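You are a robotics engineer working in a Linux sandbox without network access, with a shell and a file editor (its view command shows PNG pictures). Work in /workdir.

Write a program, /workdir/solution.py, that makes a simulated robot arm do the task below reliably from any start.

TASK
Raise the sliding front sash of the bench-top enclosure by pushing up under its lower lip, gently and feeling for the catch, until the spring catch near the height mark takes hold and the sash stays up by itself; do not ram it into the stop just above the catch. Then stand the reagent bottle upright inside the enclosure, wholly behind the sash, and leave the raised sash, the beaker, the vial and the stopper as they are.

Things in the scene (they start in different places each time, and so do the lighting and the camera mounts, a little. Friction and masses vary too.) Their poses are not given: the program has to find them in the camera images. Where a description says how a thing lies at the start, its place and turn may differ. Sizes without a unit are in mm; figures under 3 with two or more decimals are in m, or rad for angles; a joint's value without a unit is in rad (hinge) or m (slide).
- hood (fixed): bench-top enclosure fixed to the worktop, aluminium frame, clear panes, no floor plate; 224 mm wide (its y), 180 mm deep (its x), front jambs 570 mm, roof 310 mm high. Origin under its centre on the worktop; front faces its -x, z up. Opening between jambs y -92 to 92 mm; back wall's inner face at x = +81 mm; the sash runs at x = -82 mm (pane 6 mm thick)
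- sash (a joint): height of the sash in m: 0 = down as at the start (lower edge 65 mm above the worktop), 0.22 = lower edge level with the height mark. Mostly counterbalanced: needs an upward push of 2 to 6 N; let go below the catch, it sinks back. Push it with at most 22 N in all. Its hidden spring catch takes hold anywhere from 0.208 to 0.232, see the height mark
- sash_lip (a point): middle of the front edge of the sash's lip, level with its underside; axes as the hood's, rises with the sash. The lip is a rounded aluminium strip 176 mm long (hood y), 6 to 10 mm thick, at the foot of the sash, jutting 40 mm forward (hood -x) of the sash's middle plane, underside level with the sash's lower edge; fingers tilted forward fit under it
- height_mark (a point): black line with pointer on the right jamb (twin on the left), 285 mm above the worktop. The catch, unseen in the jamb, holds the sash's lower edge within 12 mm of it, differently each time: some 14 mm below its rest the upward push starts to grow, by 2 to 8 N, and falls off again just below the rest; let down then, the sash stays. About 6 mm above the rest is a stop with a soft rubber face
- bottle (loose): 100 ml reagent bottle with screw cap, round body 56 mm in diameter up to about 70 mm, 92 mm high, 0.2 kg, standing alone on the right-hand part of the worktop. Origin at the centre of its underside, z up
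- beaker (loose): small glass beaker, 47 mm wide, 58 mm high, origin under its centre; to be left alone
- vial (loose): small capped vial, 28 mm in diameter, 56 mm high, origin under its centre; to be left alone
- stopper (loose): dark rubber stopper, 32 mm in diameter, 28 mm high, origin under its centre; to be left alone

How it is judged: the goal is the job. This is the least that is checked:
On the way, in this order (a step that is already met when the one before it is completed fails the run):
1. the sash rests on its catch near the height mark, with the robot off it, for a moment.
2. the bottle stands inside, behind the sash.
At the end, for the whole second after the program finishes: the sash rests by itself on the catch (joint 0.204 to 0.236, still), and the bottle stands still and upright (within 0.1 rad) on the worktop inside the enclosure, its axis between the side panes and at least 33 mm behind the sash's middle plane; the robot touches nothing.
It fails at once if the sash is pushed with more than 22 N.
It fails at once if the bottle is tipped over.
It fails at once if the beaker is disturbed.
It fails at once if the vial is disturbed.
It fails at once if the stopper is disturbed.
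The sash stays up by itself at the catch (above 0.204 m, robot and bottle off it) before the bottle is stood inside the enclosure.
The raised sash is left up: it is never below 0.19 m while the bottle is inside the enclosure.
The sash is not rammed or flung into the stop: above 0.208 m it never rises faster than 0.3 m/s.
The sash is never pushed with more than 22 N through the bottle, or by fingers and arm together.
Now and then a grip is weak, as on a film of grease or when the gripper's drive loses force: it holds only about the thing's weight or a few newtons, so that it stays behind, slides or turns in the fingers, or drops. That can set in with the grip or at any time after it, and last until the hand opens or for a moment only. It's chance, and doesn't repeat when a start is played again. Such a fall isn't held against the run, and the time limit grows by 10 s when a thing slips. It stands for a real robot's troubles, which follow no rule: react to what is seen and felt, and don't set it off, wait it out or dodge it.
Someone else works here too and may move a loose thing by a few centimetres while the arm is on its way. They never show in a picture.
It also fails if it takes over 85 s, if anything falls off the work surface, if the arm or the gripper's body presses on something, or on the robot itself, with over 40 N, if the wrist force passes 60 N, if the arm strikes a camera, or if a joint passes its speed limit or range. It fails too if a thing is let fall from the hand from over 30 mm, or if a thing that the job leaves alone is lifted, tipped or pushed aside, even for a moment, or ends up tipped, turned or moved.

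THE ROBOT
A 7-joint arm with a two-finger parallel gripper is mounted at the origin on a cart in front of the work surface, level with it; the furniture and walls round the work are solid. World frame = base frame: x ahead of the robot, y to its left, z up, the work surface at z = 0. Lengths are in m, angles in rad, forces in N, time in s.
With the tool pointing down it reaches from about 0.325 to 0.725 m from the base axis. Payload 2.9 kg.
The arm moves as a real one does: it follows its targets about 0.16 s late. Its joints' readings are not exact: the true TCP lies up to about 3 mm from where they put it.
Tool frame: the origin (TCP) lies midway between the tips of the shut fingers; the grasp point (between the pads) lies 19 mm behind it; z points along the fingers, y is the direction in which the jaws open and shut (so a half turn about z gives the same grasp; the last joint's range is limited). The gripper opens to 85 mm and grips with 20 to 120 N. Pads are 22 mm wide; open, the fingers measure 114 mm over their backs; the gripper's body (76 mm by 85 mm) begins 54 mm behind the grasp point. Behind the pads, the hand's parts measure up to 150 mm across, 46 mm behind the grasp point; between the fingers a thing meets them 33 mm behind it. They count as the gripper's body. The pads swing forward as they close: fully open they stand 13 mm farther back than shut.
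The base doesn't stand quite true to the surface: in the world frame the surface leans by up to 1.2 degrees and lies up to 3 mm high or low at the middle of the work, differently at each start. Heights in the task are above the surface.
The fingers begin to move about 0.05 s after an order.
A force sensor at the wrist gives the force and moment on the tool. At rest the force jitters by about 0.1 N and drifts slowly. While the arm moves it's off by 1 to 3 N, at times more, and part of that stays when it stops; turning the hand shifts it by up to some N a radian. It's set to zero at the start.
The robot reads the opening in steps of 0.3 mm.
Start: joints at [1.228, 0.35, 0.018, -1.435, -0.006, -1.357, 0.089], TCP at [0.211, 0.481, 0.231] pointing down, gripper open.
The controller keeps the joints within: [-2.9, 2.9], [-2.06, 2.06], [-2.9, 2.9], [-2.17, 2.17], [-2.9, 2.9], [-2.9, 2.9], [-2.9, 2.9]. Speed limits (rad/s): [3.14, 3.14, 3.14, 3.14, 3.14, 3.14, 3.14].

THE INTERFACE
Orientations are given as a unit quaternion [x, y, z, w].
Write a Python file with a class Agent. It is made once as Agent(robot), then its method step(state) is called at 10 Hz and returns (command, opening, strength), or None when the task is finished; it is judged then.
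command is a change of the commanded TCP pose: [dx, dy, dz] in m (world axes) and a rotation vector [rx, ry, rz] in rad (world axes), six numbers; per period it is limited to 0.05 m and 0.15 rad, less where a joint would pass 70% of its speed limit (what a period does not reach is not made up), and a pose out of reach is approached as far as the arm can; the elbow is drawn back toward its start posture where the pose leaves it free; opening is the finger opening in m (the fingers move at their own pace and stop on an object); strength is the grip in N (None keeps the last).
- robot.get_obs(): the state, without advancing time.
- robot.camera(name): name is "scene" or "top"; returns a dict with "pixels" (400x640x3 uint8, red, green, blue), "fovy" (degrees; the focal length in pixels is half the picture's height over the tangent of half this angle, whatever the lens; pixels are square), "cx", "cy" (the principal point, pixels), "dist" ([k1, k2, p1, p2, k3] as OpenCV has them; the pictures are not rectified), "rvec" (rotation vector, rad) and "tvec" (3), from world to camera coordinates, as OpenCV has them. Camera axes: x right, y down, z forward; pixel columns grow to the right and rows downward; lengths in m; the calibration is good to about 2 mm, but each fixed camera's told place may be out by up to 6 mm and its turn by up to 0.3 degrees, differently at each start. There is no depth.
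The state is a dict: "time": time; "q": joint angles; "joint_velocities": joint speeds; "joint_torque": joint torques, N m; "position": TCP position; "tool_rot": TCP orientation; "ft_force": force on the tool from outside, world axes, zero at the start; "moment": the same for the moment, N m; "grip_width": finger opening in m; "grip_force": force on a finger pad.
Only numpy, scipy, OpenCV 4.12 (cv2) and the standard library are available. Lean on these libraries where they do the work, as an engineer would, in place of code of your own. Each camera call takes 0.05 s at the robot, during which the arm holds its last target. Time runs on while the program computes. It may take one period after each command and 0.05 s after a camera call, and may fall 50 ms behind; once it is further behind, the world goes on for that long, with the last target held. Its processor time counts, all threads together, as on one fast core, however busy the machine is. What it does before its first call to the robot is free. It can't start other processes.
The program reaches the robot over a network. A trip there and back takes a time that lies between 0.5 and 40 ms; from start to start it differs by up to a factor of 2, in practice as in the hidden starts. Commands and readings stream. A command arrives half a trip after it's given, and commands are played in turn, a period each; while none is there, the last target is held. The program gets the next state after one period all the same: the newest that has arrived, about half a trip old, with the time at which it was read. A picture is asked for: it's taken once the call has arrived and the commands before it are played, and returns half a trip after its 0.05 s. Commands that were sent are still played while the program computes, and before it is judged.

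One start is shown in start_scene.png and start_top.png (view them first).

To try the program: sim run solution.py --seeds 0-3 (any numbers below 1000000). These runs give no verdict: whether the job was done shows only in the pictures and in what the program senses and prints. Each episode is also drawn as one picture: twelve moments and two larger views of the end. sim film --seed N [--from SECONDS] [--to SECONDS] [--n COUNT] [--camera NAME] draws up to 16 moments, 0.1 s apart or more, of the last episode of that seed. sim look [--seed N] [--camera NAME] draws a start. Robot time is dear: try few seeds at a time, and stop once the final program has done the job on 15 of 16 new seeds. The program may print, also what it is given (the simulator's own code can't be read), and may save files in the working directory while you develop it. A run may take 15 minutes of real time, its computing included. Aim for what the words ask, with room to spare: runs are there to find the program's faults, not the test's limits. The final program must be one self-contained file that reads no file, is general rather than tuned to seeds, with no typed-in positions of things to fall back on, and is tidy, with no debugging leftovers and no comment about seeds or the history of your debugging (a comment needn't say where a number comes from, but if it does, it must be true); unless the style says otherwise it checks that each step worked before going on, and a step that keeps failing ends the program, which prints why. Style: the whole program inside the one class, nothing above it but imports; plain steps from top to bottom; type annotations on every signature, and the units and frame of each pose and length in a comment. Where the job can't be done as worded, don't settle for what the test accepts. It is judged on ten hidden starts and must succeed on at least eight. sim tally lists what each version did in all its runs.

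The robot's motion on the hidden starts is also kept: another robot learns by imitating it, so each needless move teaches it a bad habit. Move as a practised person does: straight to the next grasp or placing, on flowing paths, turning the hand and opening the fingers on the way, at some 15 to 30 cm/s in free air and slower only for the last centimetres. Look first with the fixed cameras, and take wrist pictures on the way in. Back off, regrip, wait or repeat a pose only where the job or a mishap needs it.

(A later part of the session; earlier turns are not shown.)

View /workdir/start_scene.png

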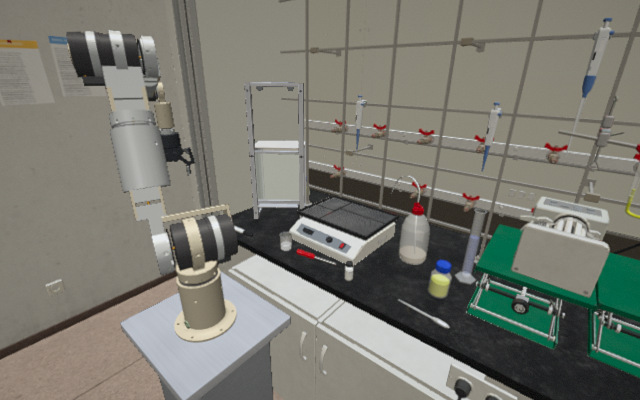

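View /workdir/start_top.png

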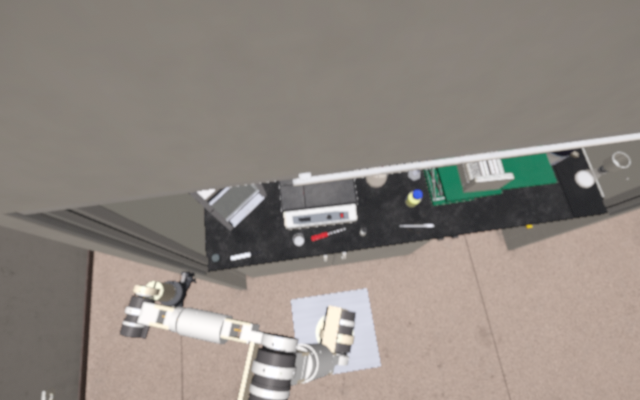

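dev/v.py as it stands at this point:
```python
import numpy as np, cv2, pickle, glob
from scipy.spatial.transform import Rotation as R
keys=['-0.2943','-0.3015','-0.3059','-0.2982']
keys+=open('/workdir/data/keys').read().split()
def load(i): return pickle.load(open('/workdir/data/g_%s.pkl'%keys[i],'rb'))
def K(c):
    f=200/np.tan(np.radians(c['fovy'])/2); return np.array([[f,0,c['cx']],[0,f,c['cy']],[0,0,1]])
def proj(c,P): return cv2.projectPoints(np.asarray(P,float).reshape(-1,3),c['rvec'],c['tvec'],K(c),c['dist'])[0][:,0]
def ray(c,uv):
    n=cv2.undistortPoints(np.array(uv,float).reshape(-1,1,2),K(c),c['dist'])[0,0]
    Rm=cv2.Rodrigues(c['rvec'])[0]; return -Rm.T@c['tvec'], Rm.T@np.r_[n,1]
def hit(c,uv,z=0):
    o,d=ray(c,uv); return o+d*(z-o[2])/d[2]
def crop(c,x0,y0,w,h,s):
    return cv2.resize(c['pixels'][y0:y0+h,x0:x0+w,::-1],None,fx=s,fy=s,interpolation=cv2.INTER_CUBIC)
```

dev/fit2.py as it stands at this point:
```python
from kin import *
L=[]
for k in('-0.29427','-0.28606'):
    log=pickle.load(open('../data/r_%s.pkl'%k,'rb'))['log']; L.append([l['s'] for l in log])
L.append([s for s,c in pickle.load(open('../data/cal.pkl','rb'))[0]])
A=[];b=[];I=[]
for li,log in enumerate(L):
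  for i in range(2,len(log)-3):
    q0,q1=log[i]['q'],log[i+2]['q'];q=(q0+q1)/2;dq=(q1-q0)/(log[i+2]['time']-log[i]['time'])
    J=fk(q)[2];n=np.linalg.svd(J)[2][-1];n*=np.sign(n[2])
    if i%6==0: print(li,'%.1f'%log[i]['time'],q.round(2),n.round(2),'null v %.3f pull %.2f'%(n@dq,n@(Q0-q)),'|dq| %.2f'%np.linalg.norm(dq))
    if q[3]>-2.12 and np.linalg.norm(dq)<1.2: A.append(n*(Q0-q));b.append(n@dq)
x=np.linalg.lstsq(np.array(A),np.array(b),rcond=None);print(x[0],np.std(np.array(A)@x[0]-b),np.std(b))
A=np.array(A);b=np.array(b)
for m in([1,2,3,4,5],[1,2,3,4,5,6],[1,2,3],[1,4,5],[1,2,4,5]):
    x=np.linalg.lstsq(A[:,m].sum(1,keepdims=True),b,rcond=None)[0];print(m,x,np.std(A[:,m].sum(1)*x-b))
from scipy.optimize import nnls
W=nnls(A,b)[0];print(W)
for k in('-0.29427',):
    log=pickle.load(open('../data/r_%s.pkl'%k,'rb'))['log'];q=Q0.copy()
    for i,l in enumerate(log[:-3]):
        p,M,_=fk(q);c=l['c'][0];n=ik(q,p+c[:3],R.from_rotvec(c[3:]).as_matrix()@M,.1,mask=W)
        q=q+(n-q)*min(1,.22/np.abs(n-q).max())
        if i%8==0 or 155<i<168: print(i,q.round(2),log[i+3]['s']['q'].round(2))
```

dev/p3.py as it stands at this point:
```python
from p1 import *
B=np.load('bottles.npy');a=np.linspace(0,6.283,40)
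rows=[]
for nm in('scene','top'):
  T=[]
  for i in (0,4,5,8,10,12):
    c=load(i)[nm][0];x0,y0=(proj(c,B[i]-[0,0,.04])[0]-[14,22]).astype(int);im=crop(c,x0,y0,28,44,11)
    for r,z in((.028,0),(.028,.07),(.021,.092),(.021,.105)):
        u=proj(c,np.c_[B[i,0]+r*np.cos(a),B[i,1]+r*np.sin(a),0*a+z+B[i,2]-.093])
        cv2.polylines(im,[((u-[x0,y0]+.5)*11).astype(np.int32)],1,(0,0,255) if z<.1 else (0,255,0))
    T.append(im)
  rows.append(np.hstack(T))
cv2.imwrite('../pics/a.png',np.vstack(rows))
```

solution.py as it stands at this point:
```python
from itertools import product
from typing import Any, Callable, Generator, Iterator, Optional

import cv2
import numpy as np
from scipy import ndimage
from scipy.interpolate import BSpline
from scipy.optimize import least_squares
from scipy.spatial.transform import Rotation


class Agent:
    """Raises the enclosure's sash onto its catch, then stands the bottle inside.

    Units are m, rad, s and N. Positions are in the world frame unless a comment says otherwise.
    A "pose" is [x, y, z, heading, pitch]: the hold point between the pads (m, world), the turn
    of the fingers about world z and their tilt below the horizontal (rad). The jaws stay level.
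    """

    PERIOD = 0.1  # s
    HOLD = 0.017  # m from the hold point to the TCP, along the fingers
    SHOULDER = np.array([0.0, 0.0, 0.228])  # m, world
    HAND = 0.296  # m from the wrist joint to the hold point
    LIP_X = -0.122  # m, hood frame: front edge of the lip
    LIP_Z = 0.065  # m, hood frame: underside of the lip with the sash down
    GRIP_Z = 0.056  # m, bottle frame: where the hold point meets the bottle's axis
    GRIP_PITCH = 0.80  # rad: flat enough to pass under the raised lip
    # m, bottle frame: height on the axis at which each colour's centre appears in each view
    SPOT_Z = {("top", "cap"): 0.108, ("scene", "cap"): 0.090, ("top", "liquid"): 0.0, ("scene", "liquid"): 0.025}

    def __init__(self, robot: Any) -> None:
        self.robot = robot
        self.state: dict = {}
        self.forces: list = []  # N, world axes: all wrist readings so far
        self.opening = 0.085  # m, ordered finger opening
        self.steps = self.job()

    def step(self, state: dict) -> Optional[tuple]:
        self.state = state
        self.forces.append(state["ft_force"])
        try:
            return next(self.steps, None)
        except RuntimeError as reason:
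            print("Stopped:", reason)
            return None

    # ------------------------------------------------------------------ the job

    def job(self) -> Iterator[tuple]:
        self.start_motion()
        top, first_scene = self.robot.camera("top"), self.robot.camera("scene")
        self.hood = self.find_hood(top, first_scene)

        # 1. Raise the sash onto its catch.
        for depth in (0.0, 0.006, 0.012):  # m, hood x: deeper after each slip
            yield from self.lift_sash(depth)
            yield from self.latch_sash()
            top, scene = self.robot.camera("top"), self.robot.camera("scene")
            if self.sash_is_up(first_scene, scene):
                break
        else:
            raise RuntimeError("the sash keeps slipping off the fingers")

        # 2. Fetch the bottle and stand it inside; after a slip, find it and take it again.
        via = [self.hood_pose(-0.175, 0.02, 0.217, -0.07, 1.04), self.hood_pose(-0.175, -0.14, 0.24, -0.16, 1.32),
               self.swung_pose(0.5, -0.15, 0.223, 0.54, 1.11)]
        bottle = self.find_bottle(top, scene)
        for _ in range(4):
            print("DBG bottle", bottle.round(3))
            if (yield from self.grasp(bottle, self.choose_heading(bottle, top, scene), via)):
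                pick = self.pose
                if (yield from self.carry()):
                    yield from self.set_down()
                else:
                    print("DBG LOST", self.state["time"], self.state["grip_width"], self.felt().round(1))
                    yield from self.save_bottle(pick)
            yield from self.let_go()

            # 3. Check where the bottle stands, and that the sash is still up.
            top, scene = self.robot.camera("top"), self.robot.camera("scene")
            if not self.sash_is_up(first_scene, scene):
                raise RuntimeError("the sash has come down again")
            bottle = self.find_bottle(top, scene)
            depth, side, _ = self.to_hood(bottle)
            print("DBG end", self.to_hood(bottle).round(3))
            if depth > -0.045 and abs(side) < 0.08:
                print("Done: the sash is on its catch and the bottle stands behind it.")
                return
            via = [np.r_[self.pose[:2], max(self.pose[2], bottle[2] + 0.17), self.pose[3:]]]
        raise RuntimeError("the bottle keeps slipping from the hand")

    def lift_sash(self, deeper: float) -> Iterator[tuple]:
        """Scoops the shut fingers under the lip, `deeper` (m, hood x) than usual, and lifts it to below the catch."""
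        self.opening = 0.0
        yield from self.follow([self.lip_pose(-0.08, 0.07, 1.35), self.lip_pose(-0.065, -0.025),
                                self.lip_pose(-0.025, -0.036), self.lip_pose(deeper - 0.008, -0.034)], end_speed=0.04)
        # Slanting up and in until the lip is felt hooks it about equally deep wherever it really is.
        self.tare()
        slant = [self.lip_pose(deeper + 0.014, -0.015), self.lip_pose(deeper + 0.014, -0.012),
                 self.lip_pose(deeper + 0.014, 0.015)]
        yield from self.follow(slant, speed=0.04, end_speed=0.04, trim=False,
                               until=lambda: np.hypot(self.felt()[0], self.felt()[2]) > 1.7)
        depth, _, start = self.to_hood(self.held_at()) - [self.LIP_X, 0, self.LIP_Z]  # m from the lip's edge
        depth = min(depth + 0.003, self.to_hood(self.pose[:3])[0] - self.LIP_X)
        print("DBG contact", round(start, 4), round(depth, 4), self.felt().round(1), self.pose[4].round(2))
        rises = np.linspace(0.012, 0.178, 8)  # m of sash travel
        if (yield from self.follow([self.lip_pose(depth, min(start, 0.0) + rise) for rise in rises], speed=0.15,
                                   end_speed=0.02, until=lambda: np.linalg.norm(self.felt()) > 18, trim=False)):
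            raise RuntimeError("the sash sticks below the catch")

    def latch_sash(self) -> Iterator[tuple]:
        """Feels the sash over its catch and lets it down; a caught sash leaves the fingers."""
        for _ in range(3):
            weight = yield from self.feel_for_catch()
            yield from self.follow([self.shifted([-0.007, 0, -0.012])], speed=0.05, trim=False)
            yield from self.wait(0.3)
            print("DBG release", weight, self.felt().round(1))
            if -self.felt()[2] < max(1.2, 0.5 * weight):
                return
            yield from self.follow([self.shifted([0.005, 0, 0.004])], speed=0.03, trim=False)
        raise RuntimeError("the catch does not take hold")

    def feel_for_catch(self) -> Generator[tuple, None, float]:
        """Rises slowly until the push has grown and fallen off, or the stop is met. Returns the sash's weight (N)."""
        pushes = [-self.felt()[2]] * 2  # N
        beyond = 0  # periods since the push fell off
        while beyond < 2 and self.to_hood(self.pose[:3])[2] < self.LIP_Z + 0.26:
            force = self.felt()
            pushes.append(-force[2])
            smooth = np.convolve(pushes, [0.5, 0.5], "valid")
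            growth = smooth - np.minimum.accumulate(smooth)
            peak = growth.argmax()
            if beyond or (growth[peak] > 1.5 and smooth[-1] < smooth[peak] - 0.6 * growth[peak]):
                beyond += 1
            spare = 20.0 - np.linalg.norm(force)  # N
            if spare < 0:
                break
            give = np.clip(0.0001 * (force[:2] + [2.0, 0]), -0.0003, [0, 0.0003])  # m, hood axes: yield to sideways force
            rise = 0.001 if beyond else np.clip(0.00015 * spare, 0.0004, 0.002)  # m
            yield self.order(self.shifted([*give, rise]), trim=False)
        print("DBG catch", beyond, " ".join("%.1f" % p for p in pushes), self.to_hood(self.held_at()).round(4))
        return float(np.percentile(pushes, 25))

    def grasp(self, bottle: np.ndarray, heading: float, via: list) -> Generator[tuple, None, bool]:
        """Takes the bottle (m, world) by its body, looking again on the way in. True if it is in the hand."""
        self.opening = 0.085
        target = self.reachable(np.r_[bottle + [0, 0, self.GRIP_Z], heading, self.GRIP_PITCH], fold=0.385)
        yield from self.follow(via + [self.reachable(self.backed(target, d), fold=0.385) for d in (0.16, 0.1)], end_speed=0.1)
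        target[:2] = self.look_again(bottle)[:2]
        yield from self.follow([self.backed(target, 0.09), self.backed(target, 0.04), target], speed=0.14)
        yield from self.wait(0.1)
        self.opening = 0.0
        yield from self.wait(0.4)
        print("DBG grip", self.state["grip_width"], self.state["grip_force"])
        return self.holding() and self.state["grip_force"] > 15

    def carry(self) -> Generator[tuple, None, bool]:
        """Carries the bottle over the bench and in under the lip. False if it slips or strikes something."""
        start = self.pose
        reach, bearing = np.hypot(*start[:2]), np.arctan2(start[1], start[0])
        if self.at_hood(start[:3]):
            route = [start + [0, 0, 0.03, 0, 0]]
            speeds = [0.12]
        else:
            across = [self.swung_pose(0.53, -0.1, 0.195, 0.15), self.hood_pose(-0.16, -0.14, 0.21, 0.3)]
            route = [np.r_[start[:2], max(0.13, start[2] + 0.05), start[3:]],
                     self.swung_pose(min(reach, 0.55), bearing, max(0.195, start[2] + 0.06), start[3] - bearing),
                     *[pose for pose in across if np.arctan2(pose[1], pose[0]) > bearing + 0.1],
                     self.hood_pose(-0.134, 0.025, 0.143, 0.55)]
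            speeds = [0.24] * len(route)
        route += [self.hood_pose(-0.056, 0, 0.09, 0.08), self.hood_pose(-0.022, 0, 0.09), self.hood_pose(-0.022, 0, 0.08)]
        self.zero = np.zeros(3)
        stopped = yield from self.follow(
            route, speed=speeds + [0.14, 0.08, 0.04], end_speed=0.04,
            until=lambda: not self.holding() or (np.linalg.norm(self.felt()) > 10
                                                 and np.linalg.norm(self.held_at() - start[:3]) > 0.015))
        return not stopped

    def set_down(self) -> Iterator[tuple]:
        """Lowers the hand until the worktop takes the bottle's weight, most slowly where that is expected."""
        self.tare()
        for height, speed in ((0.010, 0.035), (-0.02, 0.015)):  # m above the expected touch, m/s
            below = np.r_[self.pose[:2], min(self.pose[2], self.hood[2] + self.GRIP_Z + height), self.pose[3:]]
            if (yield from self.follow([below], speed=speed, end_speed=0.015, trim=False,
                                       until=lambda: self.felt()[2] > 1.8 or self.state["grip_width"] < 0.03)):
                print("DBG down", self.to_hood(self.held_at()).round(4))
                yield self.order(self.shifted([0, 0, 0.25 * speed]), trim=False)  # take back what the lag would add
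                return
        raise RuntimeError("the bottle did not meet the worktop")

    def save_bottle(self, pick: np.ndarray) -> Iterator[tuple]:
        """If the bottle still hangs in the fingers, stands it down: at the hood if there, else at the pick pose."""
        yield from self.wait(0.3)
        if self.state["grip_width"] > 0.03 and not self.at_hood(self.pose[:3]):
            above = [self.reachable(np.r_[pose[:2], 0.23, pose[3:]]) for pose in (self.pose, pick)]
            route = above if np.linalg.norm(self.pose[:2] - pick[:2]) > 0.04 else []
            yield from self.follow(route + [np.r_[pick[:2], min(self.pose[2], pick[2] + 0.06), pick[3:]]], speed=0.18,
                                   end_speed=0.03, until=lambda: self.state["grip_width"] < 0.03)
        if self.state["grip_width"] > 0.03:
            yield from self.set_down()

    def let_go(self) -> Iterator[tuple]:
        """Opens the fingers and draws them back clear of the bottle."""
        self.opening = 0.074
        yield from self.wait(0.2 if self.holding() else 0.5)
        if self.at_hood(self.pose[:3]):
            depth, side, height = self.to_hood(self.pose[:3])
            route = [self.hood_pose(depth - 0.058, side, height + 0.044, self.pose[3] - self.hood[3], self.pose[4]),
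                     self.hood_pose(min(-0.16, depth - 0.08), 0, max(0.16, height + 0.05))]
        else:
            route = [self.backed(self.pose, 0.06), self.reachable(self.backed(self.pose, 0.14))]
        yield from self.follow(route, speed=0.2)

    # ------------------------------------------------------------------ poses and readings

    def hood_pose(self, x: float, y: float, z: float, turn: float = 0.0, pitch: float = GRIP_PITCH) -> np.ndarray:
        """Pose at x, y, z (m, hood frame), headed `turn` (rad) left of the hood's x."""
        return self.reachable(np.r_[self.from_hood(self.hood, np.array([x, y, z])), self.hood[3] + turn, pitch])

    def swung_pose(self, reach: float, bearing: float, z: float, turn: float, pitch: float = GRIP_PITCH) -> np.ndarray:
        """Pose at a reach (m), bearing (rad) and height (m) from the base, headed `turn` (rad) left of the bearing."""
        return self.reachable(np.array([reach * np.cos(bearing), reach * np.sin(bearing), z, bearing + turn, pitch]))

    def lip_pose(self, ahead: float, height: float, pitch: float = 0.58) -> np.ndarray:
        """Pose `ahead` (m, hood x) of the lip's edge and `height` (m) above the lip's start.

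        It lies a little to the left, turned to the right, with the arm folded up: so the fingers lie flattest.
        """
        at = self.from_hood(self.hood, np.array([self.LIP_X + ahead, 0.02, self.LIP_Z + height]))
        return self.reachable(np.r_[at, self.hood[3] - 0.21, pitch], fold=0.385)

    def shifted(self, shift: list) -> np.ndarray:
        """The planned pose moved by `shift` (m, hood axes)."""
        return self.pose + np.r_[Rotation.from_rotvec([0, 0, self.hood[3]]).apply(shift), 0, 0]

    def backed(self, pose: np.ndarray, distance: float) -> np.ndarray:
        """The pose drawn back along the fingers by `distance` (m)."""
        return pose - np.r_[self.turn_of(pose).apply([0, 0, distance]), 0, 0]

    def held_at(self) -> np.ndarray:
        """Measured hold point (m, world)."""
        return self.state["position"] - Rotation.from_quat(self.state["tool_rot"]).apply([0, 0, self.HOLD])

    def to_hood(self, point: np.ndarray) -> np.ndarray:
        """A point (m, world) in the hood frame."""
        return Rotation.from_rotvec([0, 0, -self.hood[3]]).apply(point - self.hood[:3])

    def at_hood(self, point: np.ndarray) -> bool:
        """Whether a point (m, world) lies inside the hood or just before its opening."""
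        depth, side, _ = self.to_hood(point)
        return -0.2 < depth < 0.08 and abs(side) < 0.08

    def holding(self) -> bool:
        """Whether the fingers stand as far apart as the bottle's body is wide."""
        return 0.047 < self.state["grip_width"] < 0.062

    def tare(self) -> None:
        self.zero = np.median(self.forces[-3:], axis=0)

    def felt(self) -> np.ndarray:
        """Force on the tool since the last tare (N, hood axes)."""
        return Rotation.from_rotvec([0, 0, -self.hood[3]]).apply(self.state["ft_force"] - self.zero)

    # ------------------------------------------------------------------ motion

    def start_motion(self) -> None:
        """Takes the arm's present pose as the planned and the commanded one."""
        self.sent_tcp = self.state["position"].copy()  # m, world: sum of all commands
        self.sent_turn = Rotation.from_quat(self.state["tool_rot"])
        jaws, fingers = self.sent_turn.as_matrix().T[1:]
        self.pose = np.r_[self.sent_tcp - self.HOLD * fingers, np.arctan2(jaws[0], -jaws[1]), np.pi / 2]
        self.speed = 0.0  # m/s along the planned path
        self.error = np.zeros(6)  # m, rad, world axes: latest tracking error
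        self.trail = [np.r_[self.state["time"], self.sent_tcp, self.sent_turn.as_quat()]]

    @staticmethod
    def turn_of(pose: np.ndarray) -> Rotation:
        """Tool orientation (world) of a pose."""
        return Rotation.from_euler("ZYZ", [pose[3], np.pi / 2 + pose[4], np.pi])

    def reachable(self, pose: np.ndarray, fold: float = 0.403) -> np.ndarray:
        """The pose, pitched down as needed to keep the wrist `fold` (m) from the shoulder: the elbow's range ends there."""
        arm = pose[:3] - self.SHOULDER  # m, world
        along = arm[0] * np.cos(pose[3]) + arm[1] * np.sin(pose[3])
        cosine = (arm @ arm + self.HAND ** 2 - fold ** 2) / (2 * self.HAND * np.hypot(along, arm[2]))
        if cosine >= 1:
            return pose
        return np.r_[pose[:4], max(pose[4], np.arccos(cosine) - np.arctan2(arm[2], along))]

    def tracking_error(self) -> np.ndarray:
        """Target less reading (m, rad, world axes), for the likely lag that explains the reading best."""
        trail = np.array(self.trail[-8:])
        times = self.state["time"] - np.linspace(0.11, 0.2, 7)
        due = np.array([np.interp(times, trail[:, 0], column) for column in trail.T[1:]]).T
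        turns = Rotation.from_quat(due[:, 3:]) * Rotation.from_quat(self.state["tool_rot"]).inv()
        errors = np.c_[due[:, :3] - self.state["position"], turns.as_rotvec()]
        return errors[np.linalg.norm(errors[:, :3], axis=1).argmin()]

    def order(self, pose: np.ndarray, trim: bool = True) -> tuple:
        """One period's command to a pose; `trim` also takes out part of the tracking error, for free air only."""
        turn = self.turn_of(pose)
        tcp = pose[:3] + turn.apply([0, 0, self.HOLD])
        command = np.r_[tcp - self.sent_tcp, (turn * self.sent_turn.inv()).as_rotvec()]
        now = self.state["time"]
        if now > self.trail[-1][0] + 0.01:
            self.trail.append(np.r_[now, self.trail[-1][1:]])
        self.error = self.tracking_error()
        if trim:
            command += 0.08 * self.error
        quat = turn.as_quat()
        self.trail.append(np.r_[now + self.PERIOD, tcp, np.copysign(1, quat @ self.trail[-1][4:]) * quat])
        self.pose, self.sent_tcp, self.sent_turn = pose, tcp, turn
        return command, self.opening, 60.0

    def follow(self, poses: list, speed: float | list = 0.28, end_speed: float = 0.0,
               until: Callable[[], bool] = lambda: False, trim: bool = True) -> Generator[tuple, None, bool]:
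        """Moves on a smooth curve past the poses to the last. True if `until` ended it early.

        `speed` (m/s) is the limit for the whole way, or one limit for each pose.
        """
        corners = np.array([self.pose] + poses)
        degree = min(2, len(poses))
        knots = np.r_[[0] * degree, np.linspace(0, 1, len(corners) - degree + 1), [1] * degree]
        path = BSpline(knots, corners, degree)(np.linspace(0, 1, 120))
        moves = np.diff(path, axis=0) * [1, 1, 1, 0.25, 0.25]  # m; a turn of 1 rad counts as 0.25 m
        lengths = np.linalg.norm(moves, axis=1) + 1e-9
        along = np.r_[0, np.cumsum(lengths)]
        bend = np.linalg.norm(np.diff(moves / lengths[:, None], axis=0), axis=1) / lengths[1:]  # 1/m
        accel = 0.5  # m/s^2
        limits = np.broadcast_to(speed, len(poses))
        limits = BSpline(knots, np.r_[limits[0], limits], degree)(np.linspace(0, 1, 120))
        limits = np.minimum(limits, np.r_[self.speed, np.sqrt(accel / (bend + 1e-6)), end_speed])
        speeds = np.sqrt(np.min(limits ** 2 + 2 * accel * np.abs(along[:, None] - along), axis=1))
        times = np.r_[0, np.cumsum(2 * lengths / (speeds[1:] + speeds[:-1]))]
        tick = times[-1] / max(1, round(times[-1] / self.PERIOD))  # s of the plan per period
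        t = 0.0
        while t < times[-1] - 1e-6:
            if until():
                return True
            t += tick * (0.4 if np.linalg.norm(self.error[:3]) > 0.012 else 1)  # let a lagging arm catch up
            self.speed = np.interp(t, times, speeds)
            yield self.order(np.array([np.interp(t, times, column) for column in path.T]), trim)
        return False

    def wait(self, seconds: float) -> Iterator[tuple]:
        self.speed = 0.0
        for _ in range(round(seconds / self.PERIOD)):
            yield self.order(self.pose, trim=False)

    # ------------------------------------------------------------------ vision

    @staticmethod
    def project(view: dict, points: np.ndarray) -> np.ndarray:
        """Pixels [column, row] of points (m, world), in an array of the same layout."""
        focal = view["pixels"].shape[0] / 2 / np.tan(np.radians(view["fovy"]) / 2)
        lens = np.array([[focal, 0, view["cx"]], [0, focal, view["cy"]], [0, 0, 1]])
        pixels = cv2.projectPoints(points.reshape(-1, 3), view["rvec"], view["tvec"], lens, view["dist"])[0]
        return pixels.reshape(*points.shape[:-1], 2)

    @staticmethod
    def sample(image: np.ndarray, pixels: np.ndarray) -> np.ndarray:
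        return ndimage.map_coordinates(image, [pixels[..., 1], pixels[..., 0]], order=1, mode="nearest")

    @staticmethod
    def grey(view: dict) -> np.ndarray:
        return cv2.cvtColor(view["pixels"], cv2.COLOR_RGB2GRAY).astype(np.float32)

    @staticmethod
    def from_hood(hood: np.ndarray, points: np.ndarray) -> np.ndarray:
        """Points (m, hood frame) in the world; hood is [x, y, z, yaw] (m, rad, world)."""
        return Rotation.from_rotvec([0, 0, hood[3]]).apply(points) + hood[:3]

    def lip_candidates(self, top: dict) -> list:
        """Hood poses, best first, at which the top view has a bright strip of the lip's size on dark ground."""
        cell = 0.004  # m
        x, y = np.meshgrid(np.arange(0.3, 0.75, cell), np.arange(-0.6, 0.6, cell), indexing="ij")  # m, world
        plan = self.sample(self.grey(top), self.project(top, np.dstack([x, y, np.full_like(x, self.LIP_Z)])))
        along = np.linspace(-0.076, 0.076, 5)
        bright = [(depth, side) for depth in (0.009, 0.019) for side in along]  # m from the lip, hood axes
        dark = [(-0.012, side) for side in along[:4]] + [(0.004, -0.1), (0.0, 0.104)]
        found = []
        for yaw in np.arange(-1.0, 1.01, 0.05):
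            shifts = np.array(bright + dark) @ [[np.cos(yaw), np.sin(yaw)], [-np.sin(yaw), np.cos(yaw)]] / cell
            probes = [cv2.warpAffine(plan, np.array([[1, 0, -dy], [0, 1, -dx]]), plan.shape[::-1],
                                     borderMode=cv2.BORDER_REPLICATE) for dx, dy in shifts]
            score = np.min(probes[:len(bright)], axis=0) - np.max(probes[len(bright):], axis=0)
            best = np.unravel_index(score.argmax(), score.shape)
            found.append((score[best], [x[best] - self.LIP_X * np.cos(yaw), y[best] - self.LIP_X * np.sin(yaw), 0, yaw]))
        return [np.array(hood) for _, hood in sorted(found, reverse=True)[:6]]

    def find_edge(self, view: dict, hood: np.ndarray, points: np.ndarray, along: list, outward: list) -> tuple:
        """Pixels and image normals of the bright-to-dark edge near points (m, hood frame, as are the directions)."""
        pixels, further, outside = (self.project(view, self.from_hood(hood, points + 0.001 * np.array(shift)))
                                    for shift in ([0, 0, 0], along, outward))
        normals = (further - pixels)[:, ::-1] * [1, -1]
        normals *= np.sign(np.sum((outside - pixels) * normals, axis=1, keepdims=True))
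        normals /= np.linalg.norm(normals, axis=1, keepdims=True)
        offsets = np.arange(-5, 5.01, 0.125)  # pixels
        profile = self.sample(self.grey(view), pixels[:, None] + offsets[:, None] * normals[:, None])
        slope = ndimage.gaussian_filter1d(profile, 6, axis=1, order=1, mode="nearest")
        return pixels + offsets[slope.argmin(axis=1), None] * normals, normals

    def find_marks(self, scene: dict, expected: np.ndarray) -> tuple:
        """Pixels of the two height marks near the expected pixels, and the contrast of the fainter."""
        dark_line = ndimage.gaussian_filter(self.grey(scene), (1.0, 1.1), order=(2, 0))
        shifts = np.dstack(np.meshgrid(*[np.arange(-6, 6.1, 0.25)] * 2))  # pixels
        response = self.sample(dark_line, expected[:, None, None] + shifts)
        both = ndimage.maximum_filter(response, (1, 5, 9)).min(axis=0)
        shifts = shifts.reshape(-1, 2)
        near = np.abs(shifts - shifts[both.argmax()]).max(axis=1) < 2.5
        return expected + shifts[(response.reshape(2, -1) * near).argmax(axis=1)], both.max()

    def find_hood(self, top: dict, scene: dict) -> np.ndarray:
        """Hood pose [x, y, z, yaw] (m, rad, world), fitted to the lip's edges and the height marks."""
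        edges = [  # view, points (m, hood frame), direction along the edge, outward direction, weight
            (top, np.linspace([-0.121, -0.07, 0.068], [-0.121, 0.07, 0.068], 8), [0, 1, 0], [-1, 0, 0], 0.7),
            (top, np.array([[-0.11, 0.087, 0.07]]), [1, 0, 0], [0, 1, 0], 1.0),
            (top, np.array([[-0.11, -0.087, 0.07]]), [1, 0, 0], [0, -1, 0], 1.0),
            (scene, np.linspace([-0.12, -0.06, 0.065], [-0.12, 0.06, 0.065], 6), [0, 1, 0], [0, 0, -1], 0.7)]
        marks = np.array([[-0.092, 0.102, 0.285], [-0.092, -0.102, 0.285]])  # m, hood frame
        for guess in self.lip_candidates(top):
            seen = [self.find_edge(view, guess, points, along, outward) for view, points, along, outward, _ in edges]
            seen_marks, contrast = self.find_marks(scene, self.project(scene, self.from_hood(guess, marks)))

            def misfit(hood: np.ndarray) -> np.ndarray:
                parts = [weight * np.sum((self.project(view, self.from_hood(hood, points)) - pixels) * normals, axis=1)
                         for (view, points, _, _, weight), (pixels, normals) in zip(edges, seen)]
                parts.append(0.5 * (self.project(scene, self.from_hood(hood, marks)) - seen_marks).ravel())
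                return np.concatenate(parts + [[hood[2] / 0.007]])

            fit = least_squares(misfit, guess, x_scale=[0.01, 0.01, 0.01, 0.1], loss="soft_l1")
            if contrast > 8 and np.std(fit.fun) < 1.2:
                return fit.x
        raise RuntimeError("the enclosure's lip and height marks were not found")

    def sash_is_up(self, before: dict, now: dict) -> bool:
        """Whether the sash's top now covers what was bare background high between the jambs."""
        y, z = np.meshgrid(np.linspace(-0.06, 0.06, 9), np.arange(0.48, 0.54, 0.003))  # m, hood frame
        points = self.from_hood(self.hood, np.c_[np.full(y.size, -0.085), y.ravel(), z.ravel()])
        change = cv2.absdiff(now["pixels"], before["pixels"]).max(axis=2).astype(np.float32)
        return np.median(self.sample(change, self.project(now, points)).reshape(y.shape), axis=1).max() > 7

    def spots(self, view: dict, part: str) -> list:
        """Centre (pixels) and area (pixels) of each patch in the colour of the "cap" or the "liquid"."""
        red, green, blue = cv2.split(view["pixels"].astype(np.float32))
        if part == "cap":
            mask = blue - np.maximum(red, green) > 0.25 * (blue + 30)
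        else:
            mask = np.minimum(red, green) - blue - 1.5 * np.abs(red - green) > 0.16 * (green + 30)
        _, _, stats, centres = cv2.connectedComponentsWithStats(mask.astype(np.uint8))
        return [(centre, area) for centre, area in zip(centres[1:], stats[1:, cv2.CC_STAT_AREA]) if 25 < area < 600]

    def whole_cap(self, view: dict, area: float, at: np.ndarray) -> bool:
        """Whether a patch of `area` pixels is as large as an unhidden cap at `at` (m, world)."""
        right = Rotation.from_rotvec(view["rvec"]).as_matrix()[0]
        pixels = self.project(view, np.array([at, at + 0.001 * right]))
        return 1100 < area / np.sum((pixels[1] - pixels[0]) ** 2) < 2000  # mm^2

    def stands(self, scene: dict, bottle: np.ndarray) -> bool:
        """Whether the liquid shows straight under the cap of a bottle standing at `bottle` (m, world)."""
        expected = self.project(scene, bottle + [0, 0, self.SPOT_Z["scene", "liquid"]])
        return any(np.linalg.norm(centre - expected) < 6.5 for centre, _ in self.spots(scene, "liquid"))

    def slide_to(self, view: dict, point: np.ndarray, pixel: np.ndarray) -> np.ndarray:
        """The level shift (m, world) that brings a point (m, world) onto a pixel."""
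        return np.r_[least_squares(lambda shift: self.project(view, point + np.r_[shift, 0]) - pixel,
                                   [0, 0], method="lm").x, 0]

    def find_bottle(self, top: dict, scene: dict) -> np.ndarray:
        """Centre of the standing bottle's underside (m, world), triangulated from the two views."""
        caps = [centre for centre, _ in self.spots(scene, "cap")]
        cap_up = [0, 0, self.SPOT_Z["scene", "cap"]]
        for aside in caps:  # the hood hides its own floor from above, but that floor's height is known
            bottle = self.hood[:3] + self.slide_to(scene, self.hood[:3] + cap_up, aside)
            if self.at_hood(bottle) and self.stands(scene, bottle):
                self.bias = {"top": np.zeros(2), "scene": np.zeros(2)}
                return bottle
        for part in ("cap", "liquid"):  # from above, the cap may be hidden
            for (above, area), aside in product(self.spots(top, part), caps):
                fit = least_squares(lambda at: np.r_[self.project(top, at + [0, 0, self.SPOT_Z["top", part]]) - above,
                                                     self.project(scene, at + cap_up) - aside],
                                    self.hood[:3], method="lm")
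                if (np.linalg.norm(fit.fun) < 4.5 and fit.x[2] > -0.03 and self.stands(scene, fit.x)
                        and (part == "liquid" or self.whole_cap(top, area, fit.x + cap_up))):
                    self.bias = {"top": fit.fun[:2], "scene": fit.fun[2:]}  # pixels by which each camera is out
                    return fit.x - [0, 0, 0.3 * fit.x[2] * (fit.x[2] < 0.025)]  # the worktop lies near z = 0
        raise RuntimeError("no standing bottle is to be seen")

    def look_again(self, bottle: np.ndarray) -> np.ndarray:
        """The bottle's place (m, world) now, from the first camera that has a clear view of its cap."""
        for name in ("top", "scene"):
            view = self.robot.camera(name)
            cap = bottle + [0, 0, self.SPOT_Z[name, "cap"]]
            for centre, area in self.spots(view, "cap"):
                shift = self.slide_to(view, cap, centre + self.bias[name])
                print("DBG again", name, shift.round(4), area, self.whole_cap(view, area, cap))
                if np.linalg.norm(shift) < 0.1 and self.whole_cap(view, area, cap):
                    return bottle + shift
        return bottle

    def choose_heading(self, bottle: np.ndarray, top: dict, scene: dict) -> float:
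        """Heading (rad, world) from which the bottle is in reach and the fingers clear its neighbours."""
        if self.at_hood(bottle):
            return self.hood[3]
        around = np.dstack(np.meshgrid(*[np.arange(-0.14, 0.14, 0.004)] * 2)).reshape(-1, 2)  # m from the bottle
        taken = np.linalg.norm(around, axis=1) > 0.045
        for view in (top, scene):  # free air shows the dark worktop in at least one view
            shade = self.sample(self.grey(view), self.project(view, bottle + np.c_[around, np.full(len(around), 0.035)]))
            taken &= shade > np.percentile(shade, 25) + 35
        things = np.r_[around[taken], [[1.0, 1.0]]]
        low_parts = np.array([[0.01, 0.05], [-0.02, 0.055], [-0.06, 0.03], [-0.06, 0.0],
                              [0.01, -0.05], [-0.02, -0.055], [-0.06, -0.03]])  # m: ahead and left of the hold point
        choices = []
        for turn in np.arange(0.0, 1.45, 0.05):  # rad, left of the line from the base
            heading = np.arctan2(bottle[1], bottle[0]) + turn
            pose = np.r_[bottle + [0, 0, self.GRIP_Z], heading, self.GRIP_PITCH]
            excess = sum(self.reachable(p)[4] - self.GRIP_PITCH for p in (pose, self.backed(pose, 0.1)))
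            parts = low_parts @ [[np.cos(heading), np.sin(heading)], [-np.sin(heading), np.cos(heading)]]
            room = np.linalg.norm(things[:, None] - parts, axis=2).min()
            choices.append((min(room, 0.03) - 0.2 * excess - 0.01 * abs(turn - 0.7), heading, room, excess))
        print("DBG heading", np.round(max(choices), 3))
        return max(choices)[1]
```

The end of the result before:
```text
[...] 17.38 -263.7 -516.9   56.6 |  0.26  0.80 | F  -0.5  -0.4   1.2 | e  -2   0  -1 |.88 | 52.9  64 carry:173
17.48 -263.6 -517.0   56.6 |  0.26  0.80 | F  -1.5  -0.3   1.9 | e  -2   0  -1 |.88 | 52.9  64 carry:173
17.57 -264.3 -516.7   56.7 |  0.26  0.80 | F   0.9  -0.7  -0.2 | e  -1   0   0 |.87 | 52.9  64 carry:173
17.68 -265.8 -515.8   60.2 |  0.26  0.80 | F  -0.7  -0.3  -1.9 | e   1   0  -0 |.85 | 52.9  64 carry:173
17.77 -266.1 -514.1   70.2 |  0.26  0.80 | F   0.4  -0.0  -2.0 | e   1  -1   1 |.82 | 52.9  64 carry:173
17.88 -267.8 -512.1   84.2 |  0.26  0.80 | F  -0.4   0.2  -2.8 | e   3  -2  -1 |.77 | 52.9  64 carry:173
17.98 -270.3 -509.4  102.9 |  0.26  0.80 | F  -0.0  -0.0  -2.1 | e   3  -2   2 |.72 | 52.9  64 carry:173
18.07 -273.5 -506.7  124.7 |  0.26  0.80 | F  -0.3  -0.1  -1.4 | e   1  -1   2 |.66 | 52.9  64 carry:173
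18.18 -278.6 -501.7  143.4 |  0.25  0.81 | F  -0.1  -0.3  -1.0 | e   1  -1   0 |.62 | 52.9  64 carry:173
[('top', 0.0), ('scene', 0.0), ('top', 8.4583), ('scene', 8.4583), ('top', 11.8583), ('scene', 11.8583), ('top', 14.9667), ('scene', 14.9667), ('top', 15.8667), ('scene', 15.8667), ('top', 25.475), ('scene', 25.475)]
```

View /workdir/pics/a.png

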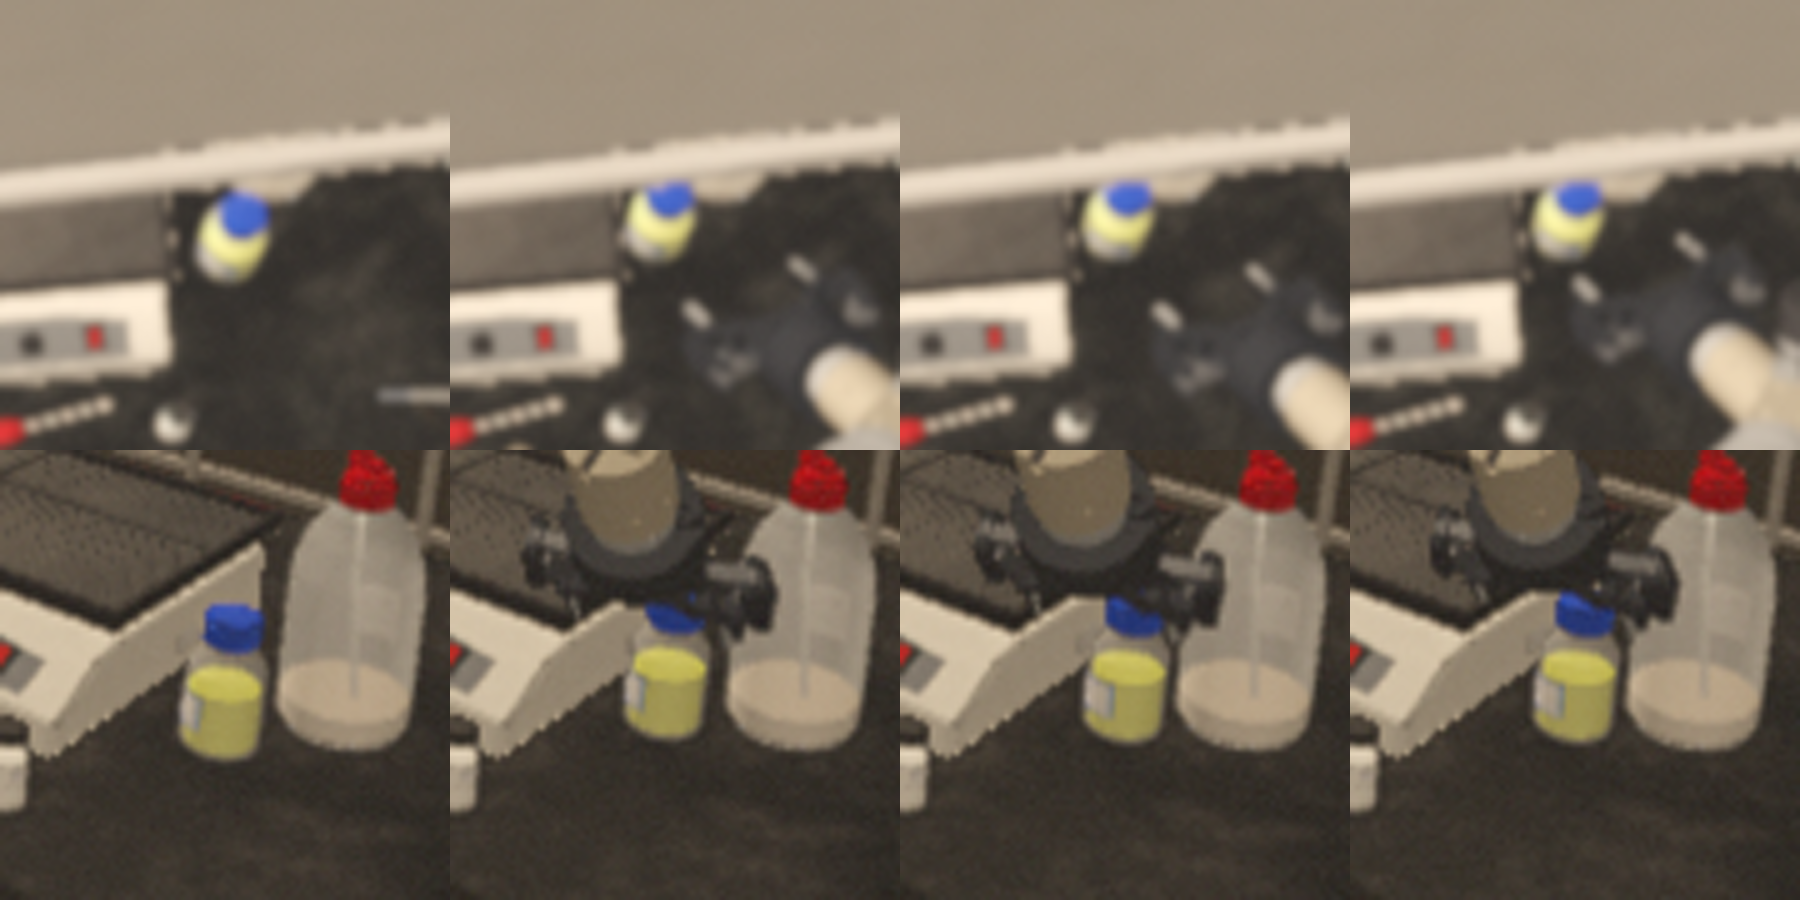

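```bash
cd /workdir; python3 - <<'E'
s=open('solution.py').read()
# yielding in the lift
s=s.replace('''until: Callable[[], bool] = lambda: False, trim: bool = True) -> Generator[tuple, None, bool]:''','''until: Callable[[], bool] = lambda: False, trim: bool = True,
               yielding: bool = False) -> Generator[tuple, None, bool]:''')
s=s.replace('''or one limit for each pose.
''','''or one limit for each pose; `yielding` bends the curve
        away from sideways force.
''')
s=s.replace('''            yield self.order(np.array([np.interp(t, times, column) for column in path.T]), trim)
''','''            if yielding:
                path += self.shifted(self.give()) - self.pose
            yield self.order(np.array([np.interp(t, times, column) for column in path.T]), trim)
''')
s=s.replace('''            give = np.clip(0.0001 * (force[:2] + [2.0, 0]), -0.0003, [0, 0.0003])  # m, hood axes: yield to sideways force
''','').replace("self.shifted([*give, rise])","self.shifted(self.give() + [0, 0, rise])")
s=s.replace('''    def tare(self)''','''    def give(self) -> np.ndarray:
        """One period's shift (m, hood axes) that keeps the fingers from wedging against the lip."""
        force = self.felt()
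        return np.clip(0.0001 * np.array([force[0] + 2.5, force[1], 0]), -0.0005, [0, 0.0005, 0])

    def tare(self)''')
s=s.replace("> 18, trim=False)):","> 18,\n                                   trim=False, yielding=True)):")
s=s.replace('''[self.lip_pose(deeper + 0.014, -0.015), self.lip_pose(deeper + 0.014, -0.012),
                 self.lip_pose(deeper + 0.014, 0.015)]''','''[self.lip_pose(deeper + 0.011, height) for height in (-0.018, -0.015, 0.015)]''')
# second look
a=s.index("    def stands(");b=s.index("    def slide_to(")
s=s[:a]+'''    def liquid_bias(self, scene: dict, bottle: np.ndarray) -> Optional[np.ndarray]:
        """Pixels from the liquid to its expected place in a bottle standing at `bottle` (m, world); None if not there."""
        expected = self.project(scene, bottle + [0, 0, self.SPOT_Z["scene", "liquid"]])
        return next((expected - centre for centre, _ in self.spots(scene, "liquid")
                     if np.linalg.norm(expected - centre) < 6.5), None)

'''+s[b:]
a=s.index("    def find_bottle(")
s=s[:a]+'''    def find_bottle(self, top: dict, scene: dict) -> np.ndarray:
        """Centre of the standing bottle's underside (m, world). Notes by how many pixels each view is out."""
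        caps = [centre for centre, _ in self.spots(scene, "cap")]
        cap_up = [0, 0, self.SPOT_Z["scene", "cap"]]
        for aside in caps:  # the hood hides its own floor from above, but that floor's height is known
            bottle = self.hood[:3] + self.slide_to(scene, self.hood[:3] + cap_up, aside)
            self.top_bias, self.scene_bias = np.zeros(2), self.liquid_bias(scene, bottle)
            if self.at_hood(bottle) and self.scene_bias is not None:
                return bottle
        for part in ("cap", "liquid"):  # triangulate; from above, the cap may be hidden
            for (above, area), aside in product(self.spots(top, part), caps):
                fit = least_squares(lambda at: np.r_[self.project(top, at + [0, 0, self.SPOT_Z["top", part]]) - above,
                                                     self.project(scene, at + cap_up) - aside],
                                    self.hood[:3], method="lm")
                bottle = fit.x * [1, 1, 0.7 if fit.x[2] < 0.025 else 1]  # the worktop is known to lie near z = 0
                self.top_bias = self.project(top, bottle + [0, 0, self.SPOT_Z["top", part]]) - above
                self.scene_bias = self.liquid_bias(scene, bottle)
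                if (np.linalg.norm(fit.fun) < 4.5 and fit.x[2] > -0.03 and self.scene_bias is not None
                        and (part == "liquid" or self.whole_cap(top, area, bottle + cap_up))):
                    return bottle
        raise RuntimeError("no standing bottle is to be seen")

    def look_again(self, bottle: np.ndarray) -> np.ndarray:
        """The bottle's place (m, world) now: by its cap from above or, if that is hidden, by its liquid from aside."""
        for name, part, bias in (("top", "cap", self.top_bias), ("scene", "liquid", self.scene_bias)):
            view = self.robot.camera(name)
            point = bottle + [0, 0, self.SPOT_Z[name, part]]
            for centre, area in sorted(self.spots(view, part), key=lambda spot: -spot[1]):
                shift = self.slide_to(view, point, centre + bias)
                if np.linalg.norm(shift) < 0.1 and (part == "liquid" or self.whole_cap(view, area, point)):
                    print("DBG again", name, shift.round(4), area)
                    return bottle + shift
        return bottle

    def find_neighbours(self, bottle: np.ndarray, top: dict, scene: dict) -> np.ndarray:
        """Places [x, y] (m, world) round the bottle that are taken at the fingertips' height."""
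        around = np.dstack(np.meshgrid(*[np.arange(-0.16, 0.16, 0.004)] * 2)).reshape(-1, 2)  # m from the bottle
        taken = np.linalg.norm(around, axis=1) > 0.045
        points = bottle + np.c_[around, np.full(len(around), 0.035)]
        for view in (top, scene):  # free air shows the dark worktop in at least one view
            shade = self.sample(self.grey(view), self.project(view, points))
            taken &= shade > np.percentile(shade, 25) + 22
        return points[taken, :2]

    def choose_grasp(self, bottle: np.ndarray, neighbours: np.ndarray, usual: float) -> np.ndarray:
        """Grasp pose for the bottle (m, world): in reach, clear of its neighbours, headed near `usual` (rad, world)."""
        low_parts = np.array([[0.015, 0.05], [-0.02, 0.057], [-0.06, 0.03], [-0.06, 0.0],
                              [0.015, -0.05], [-0.02, -0.057], [-0.06, -0.03]])  # m ahead and left of the hold point
        choices = {}
        for heading in usual + np.arange(-0.7, 0.71, 0.05):
            pose = np.r_[bottle + [0, 0, self.GRIP_Z], heading, self.GRIP_PITCH]
            too_near = sum(self.reachable(p)[4] - self.GRIP_PITCH for p in (pose, self.backed(pose, 0.1)))  # rad
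            parts = bottle[:2] + low_parts @ [[np.cos(heading), np.sin(heading)], [-np.sin(heading), np.cos(heading)]]
            room = np.linalg.norm(neighbours[:, None] - parts, axis=2).min(initial=0.03)  # m
            choices[room - 0.2 * too_near - 0.01 * abs(heading - usual)] = pose
        print("DBG heading", round(max(choices), 3), choices[max(choices)][3].round(2))
        return self.reachable(choices[max(choices)], fold=0.385)
'''
a=s.index("    def grasp(");b=s.index("        yield from self.wait(0.1)\n        self.opening = 0.0")
s=s[:a]+'''    def grasp(self, bottle: np.ndarray, neighbours: np.ndarray, via: list) -> Generator[tuple, None, bool]:
        """Takes the bottle (m, world) by its body, looking again on the way in. True if it is firmly in the hand."""
        self.opening = 0.085
        if self.at_hood(bottle):
            target = self.reachable(np.r_[bottle + [0, 0, self.GRIP_Z], self.hood[3], self.GRIP_PITCH], fold=0.385)
        else:
            target = self.choose_grasp(bottle, neighbours, np.arctan2(bottle[1], bottle[0]) + 0.7)
        yield from self.follow(via + [self.reachable(self.backed(target, d), fold=0.385) for d in (0.16, 0.1)],
                               end_speed=0.1)
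        now = self.look_again(bottle)
        if np.linalg.norm(now - bottle) > 0.008 and not self.at_hood(now):
            target = self.choose_grasp(now, neighbours, target[3])
        target[:2] = now[:2]
        yield from self.follow([self.backed(target, 0.09), self.backed(target, 0.04), target], speed=0.14)
'''+s[b:]
s=s.replace("self.choose_heading(bottle, top, scene)","self.find_neighbours(bottle, top, scene)")
open('solution.py','w').write(s)
E
cd dev; cat > p7.py <<'E'
import sys;sys.path.insert(0,'/workdir')
from v import *
import solution
from solution import Agent
for k,t,b in(('-0.29946',12.0,[.491,-.373]),('-0.29160',11.7,[.493,-.394]),('-0.30128',10.4,[.493,-.256]),('-0.30111',10.8,[.534,-.241]),('-0.30594',10.9,[.468,-.269]),('-0.29824',10.9,[.515,-.351]),('-0.30851',11.2,[.547,-.371])):
    L=pickle.load(open('../data/r_%s.pkl'%k,'rb'))['log'];P=pickle.load(open('../data/p_%s.pkl'%k,'rb'));at=lambda t:min(L,key=lambda l:abs(l['s']['time']-t))['s']['position']
    print('move dist %.3f look dist %.3f dt %.1f'%(np.linalg.norm(at(t)-np.r_[b,.045]),np.linalg.norm(at(P[4][1]+.1)-np.r_[b,.045]),P[4][1]-t))
T=[]
S=[(load(i)['top'][0],load(i)['scene'][0],load(i)['scene'][0]) for i in (2,9,12,14,15,13,1)]
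P=[p[2] for p in pickle.load(open('../data/p_-0.30111.pkl','rb'))];S.append((P[2],P[3],P[1]))
for top,sc,s0 in S:
    a=Agent(None);a.hood=a.find_hood(top if s0 is sc else P[0],s0);b=a.find_bottle(top,sc);n=a.find_neighbours(b,top,sc);g=a.choose_grasp(b,n,np.arctan2(b[1],b[0])+.7)
    if s0 is not sc:
        class Rb:
            def camera(s,n): return P[4] if n=='top' else P[5]
        a.robot=Rb();b2=a.look_again(b);print(b,b2);g=a.choose_grasp(b2,n,g[3])
    X,Y=np.meshgrid(np.linspace(.16,-.16,400),np.linspace(.16,-.16,400),indexing='ij');u=a.project(top,b+np.dstack([X,Y,0*X+.035])).astype(np.float32)
    im=cv2.remap(top['pixels'][...,::-1].copy(),u[...,0],u[...,1],1);px=lambda p:(int(200-(p[1]-b[1])*1250),int(200-(p[0]-b[0])*1250))
    for p in n: cv2.circle(im,px(p),1,(0,0,255),-1)
    c,s=np.cos(g[3]),np.sin(g[3])
    for p in [[0.015, 0.05], [-0.02, 0.057], [-0.06, 0.03], [-0.06, 0.0],[0.015, -0.05], [-0.02, -0.057], [-0.06, -0.03],[0,0]]: cv2.circle(im,px(g[:2]+np.array(p)@[[c,s],[-s,c]]),4,(0,255,0),-1)
    T.append(im)
cv2.imwrite('../pics/a.png',np.vstack([np.hstack(T[:4]),np.hstack(T[4:])]))
E
python3 p7.py
```

View /workdir/pics/a.png

```text
move dist 0.241 look dist 0.102 dt 0.9
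move dist 0.170 look dist 0.095 dt 0.5
move dist 0.257 look dist 0.103 dt 1.2
move dist 0.265 look dist 0.118 dt 1.1
move dist 0.149 look dist 0.095 dt 0.5
move dist 0.266 look dist 0.098 dt 1.0
move dist 0.249 look dist 0.095 dt 0.9
DBG heading 0.024 0.73
[ 0.46817188 -0.2691988  -0.00209789] [ 0.46817188 -0.2691988  -0.00209789]
DBG heading 0.03 0.73
Traceback (most recent call last):
  File "/workdir/dev/p7.py", line 12, in <module>
    a=Agent(None);a.hood=a.find_hood(top if s0 is sc else P[0],s0);b=a.find_bottle(top,sc);n=a.find_neighbours(b,top,sc);g=a.choose_grasp(b,n,np.arctan2(b[1],b[0])+.7)
                         ~~~~~~~~~~~^^^^^^^^^^^^^^^^^^^^^^^^^^^^^^
  File "/workdir/solution.py", line 449, in find_hood
    raise RuntimeError("the enclosure's lip and height marks were not found")
RuntimeError: the enclosure's lip and height marks were not found
```

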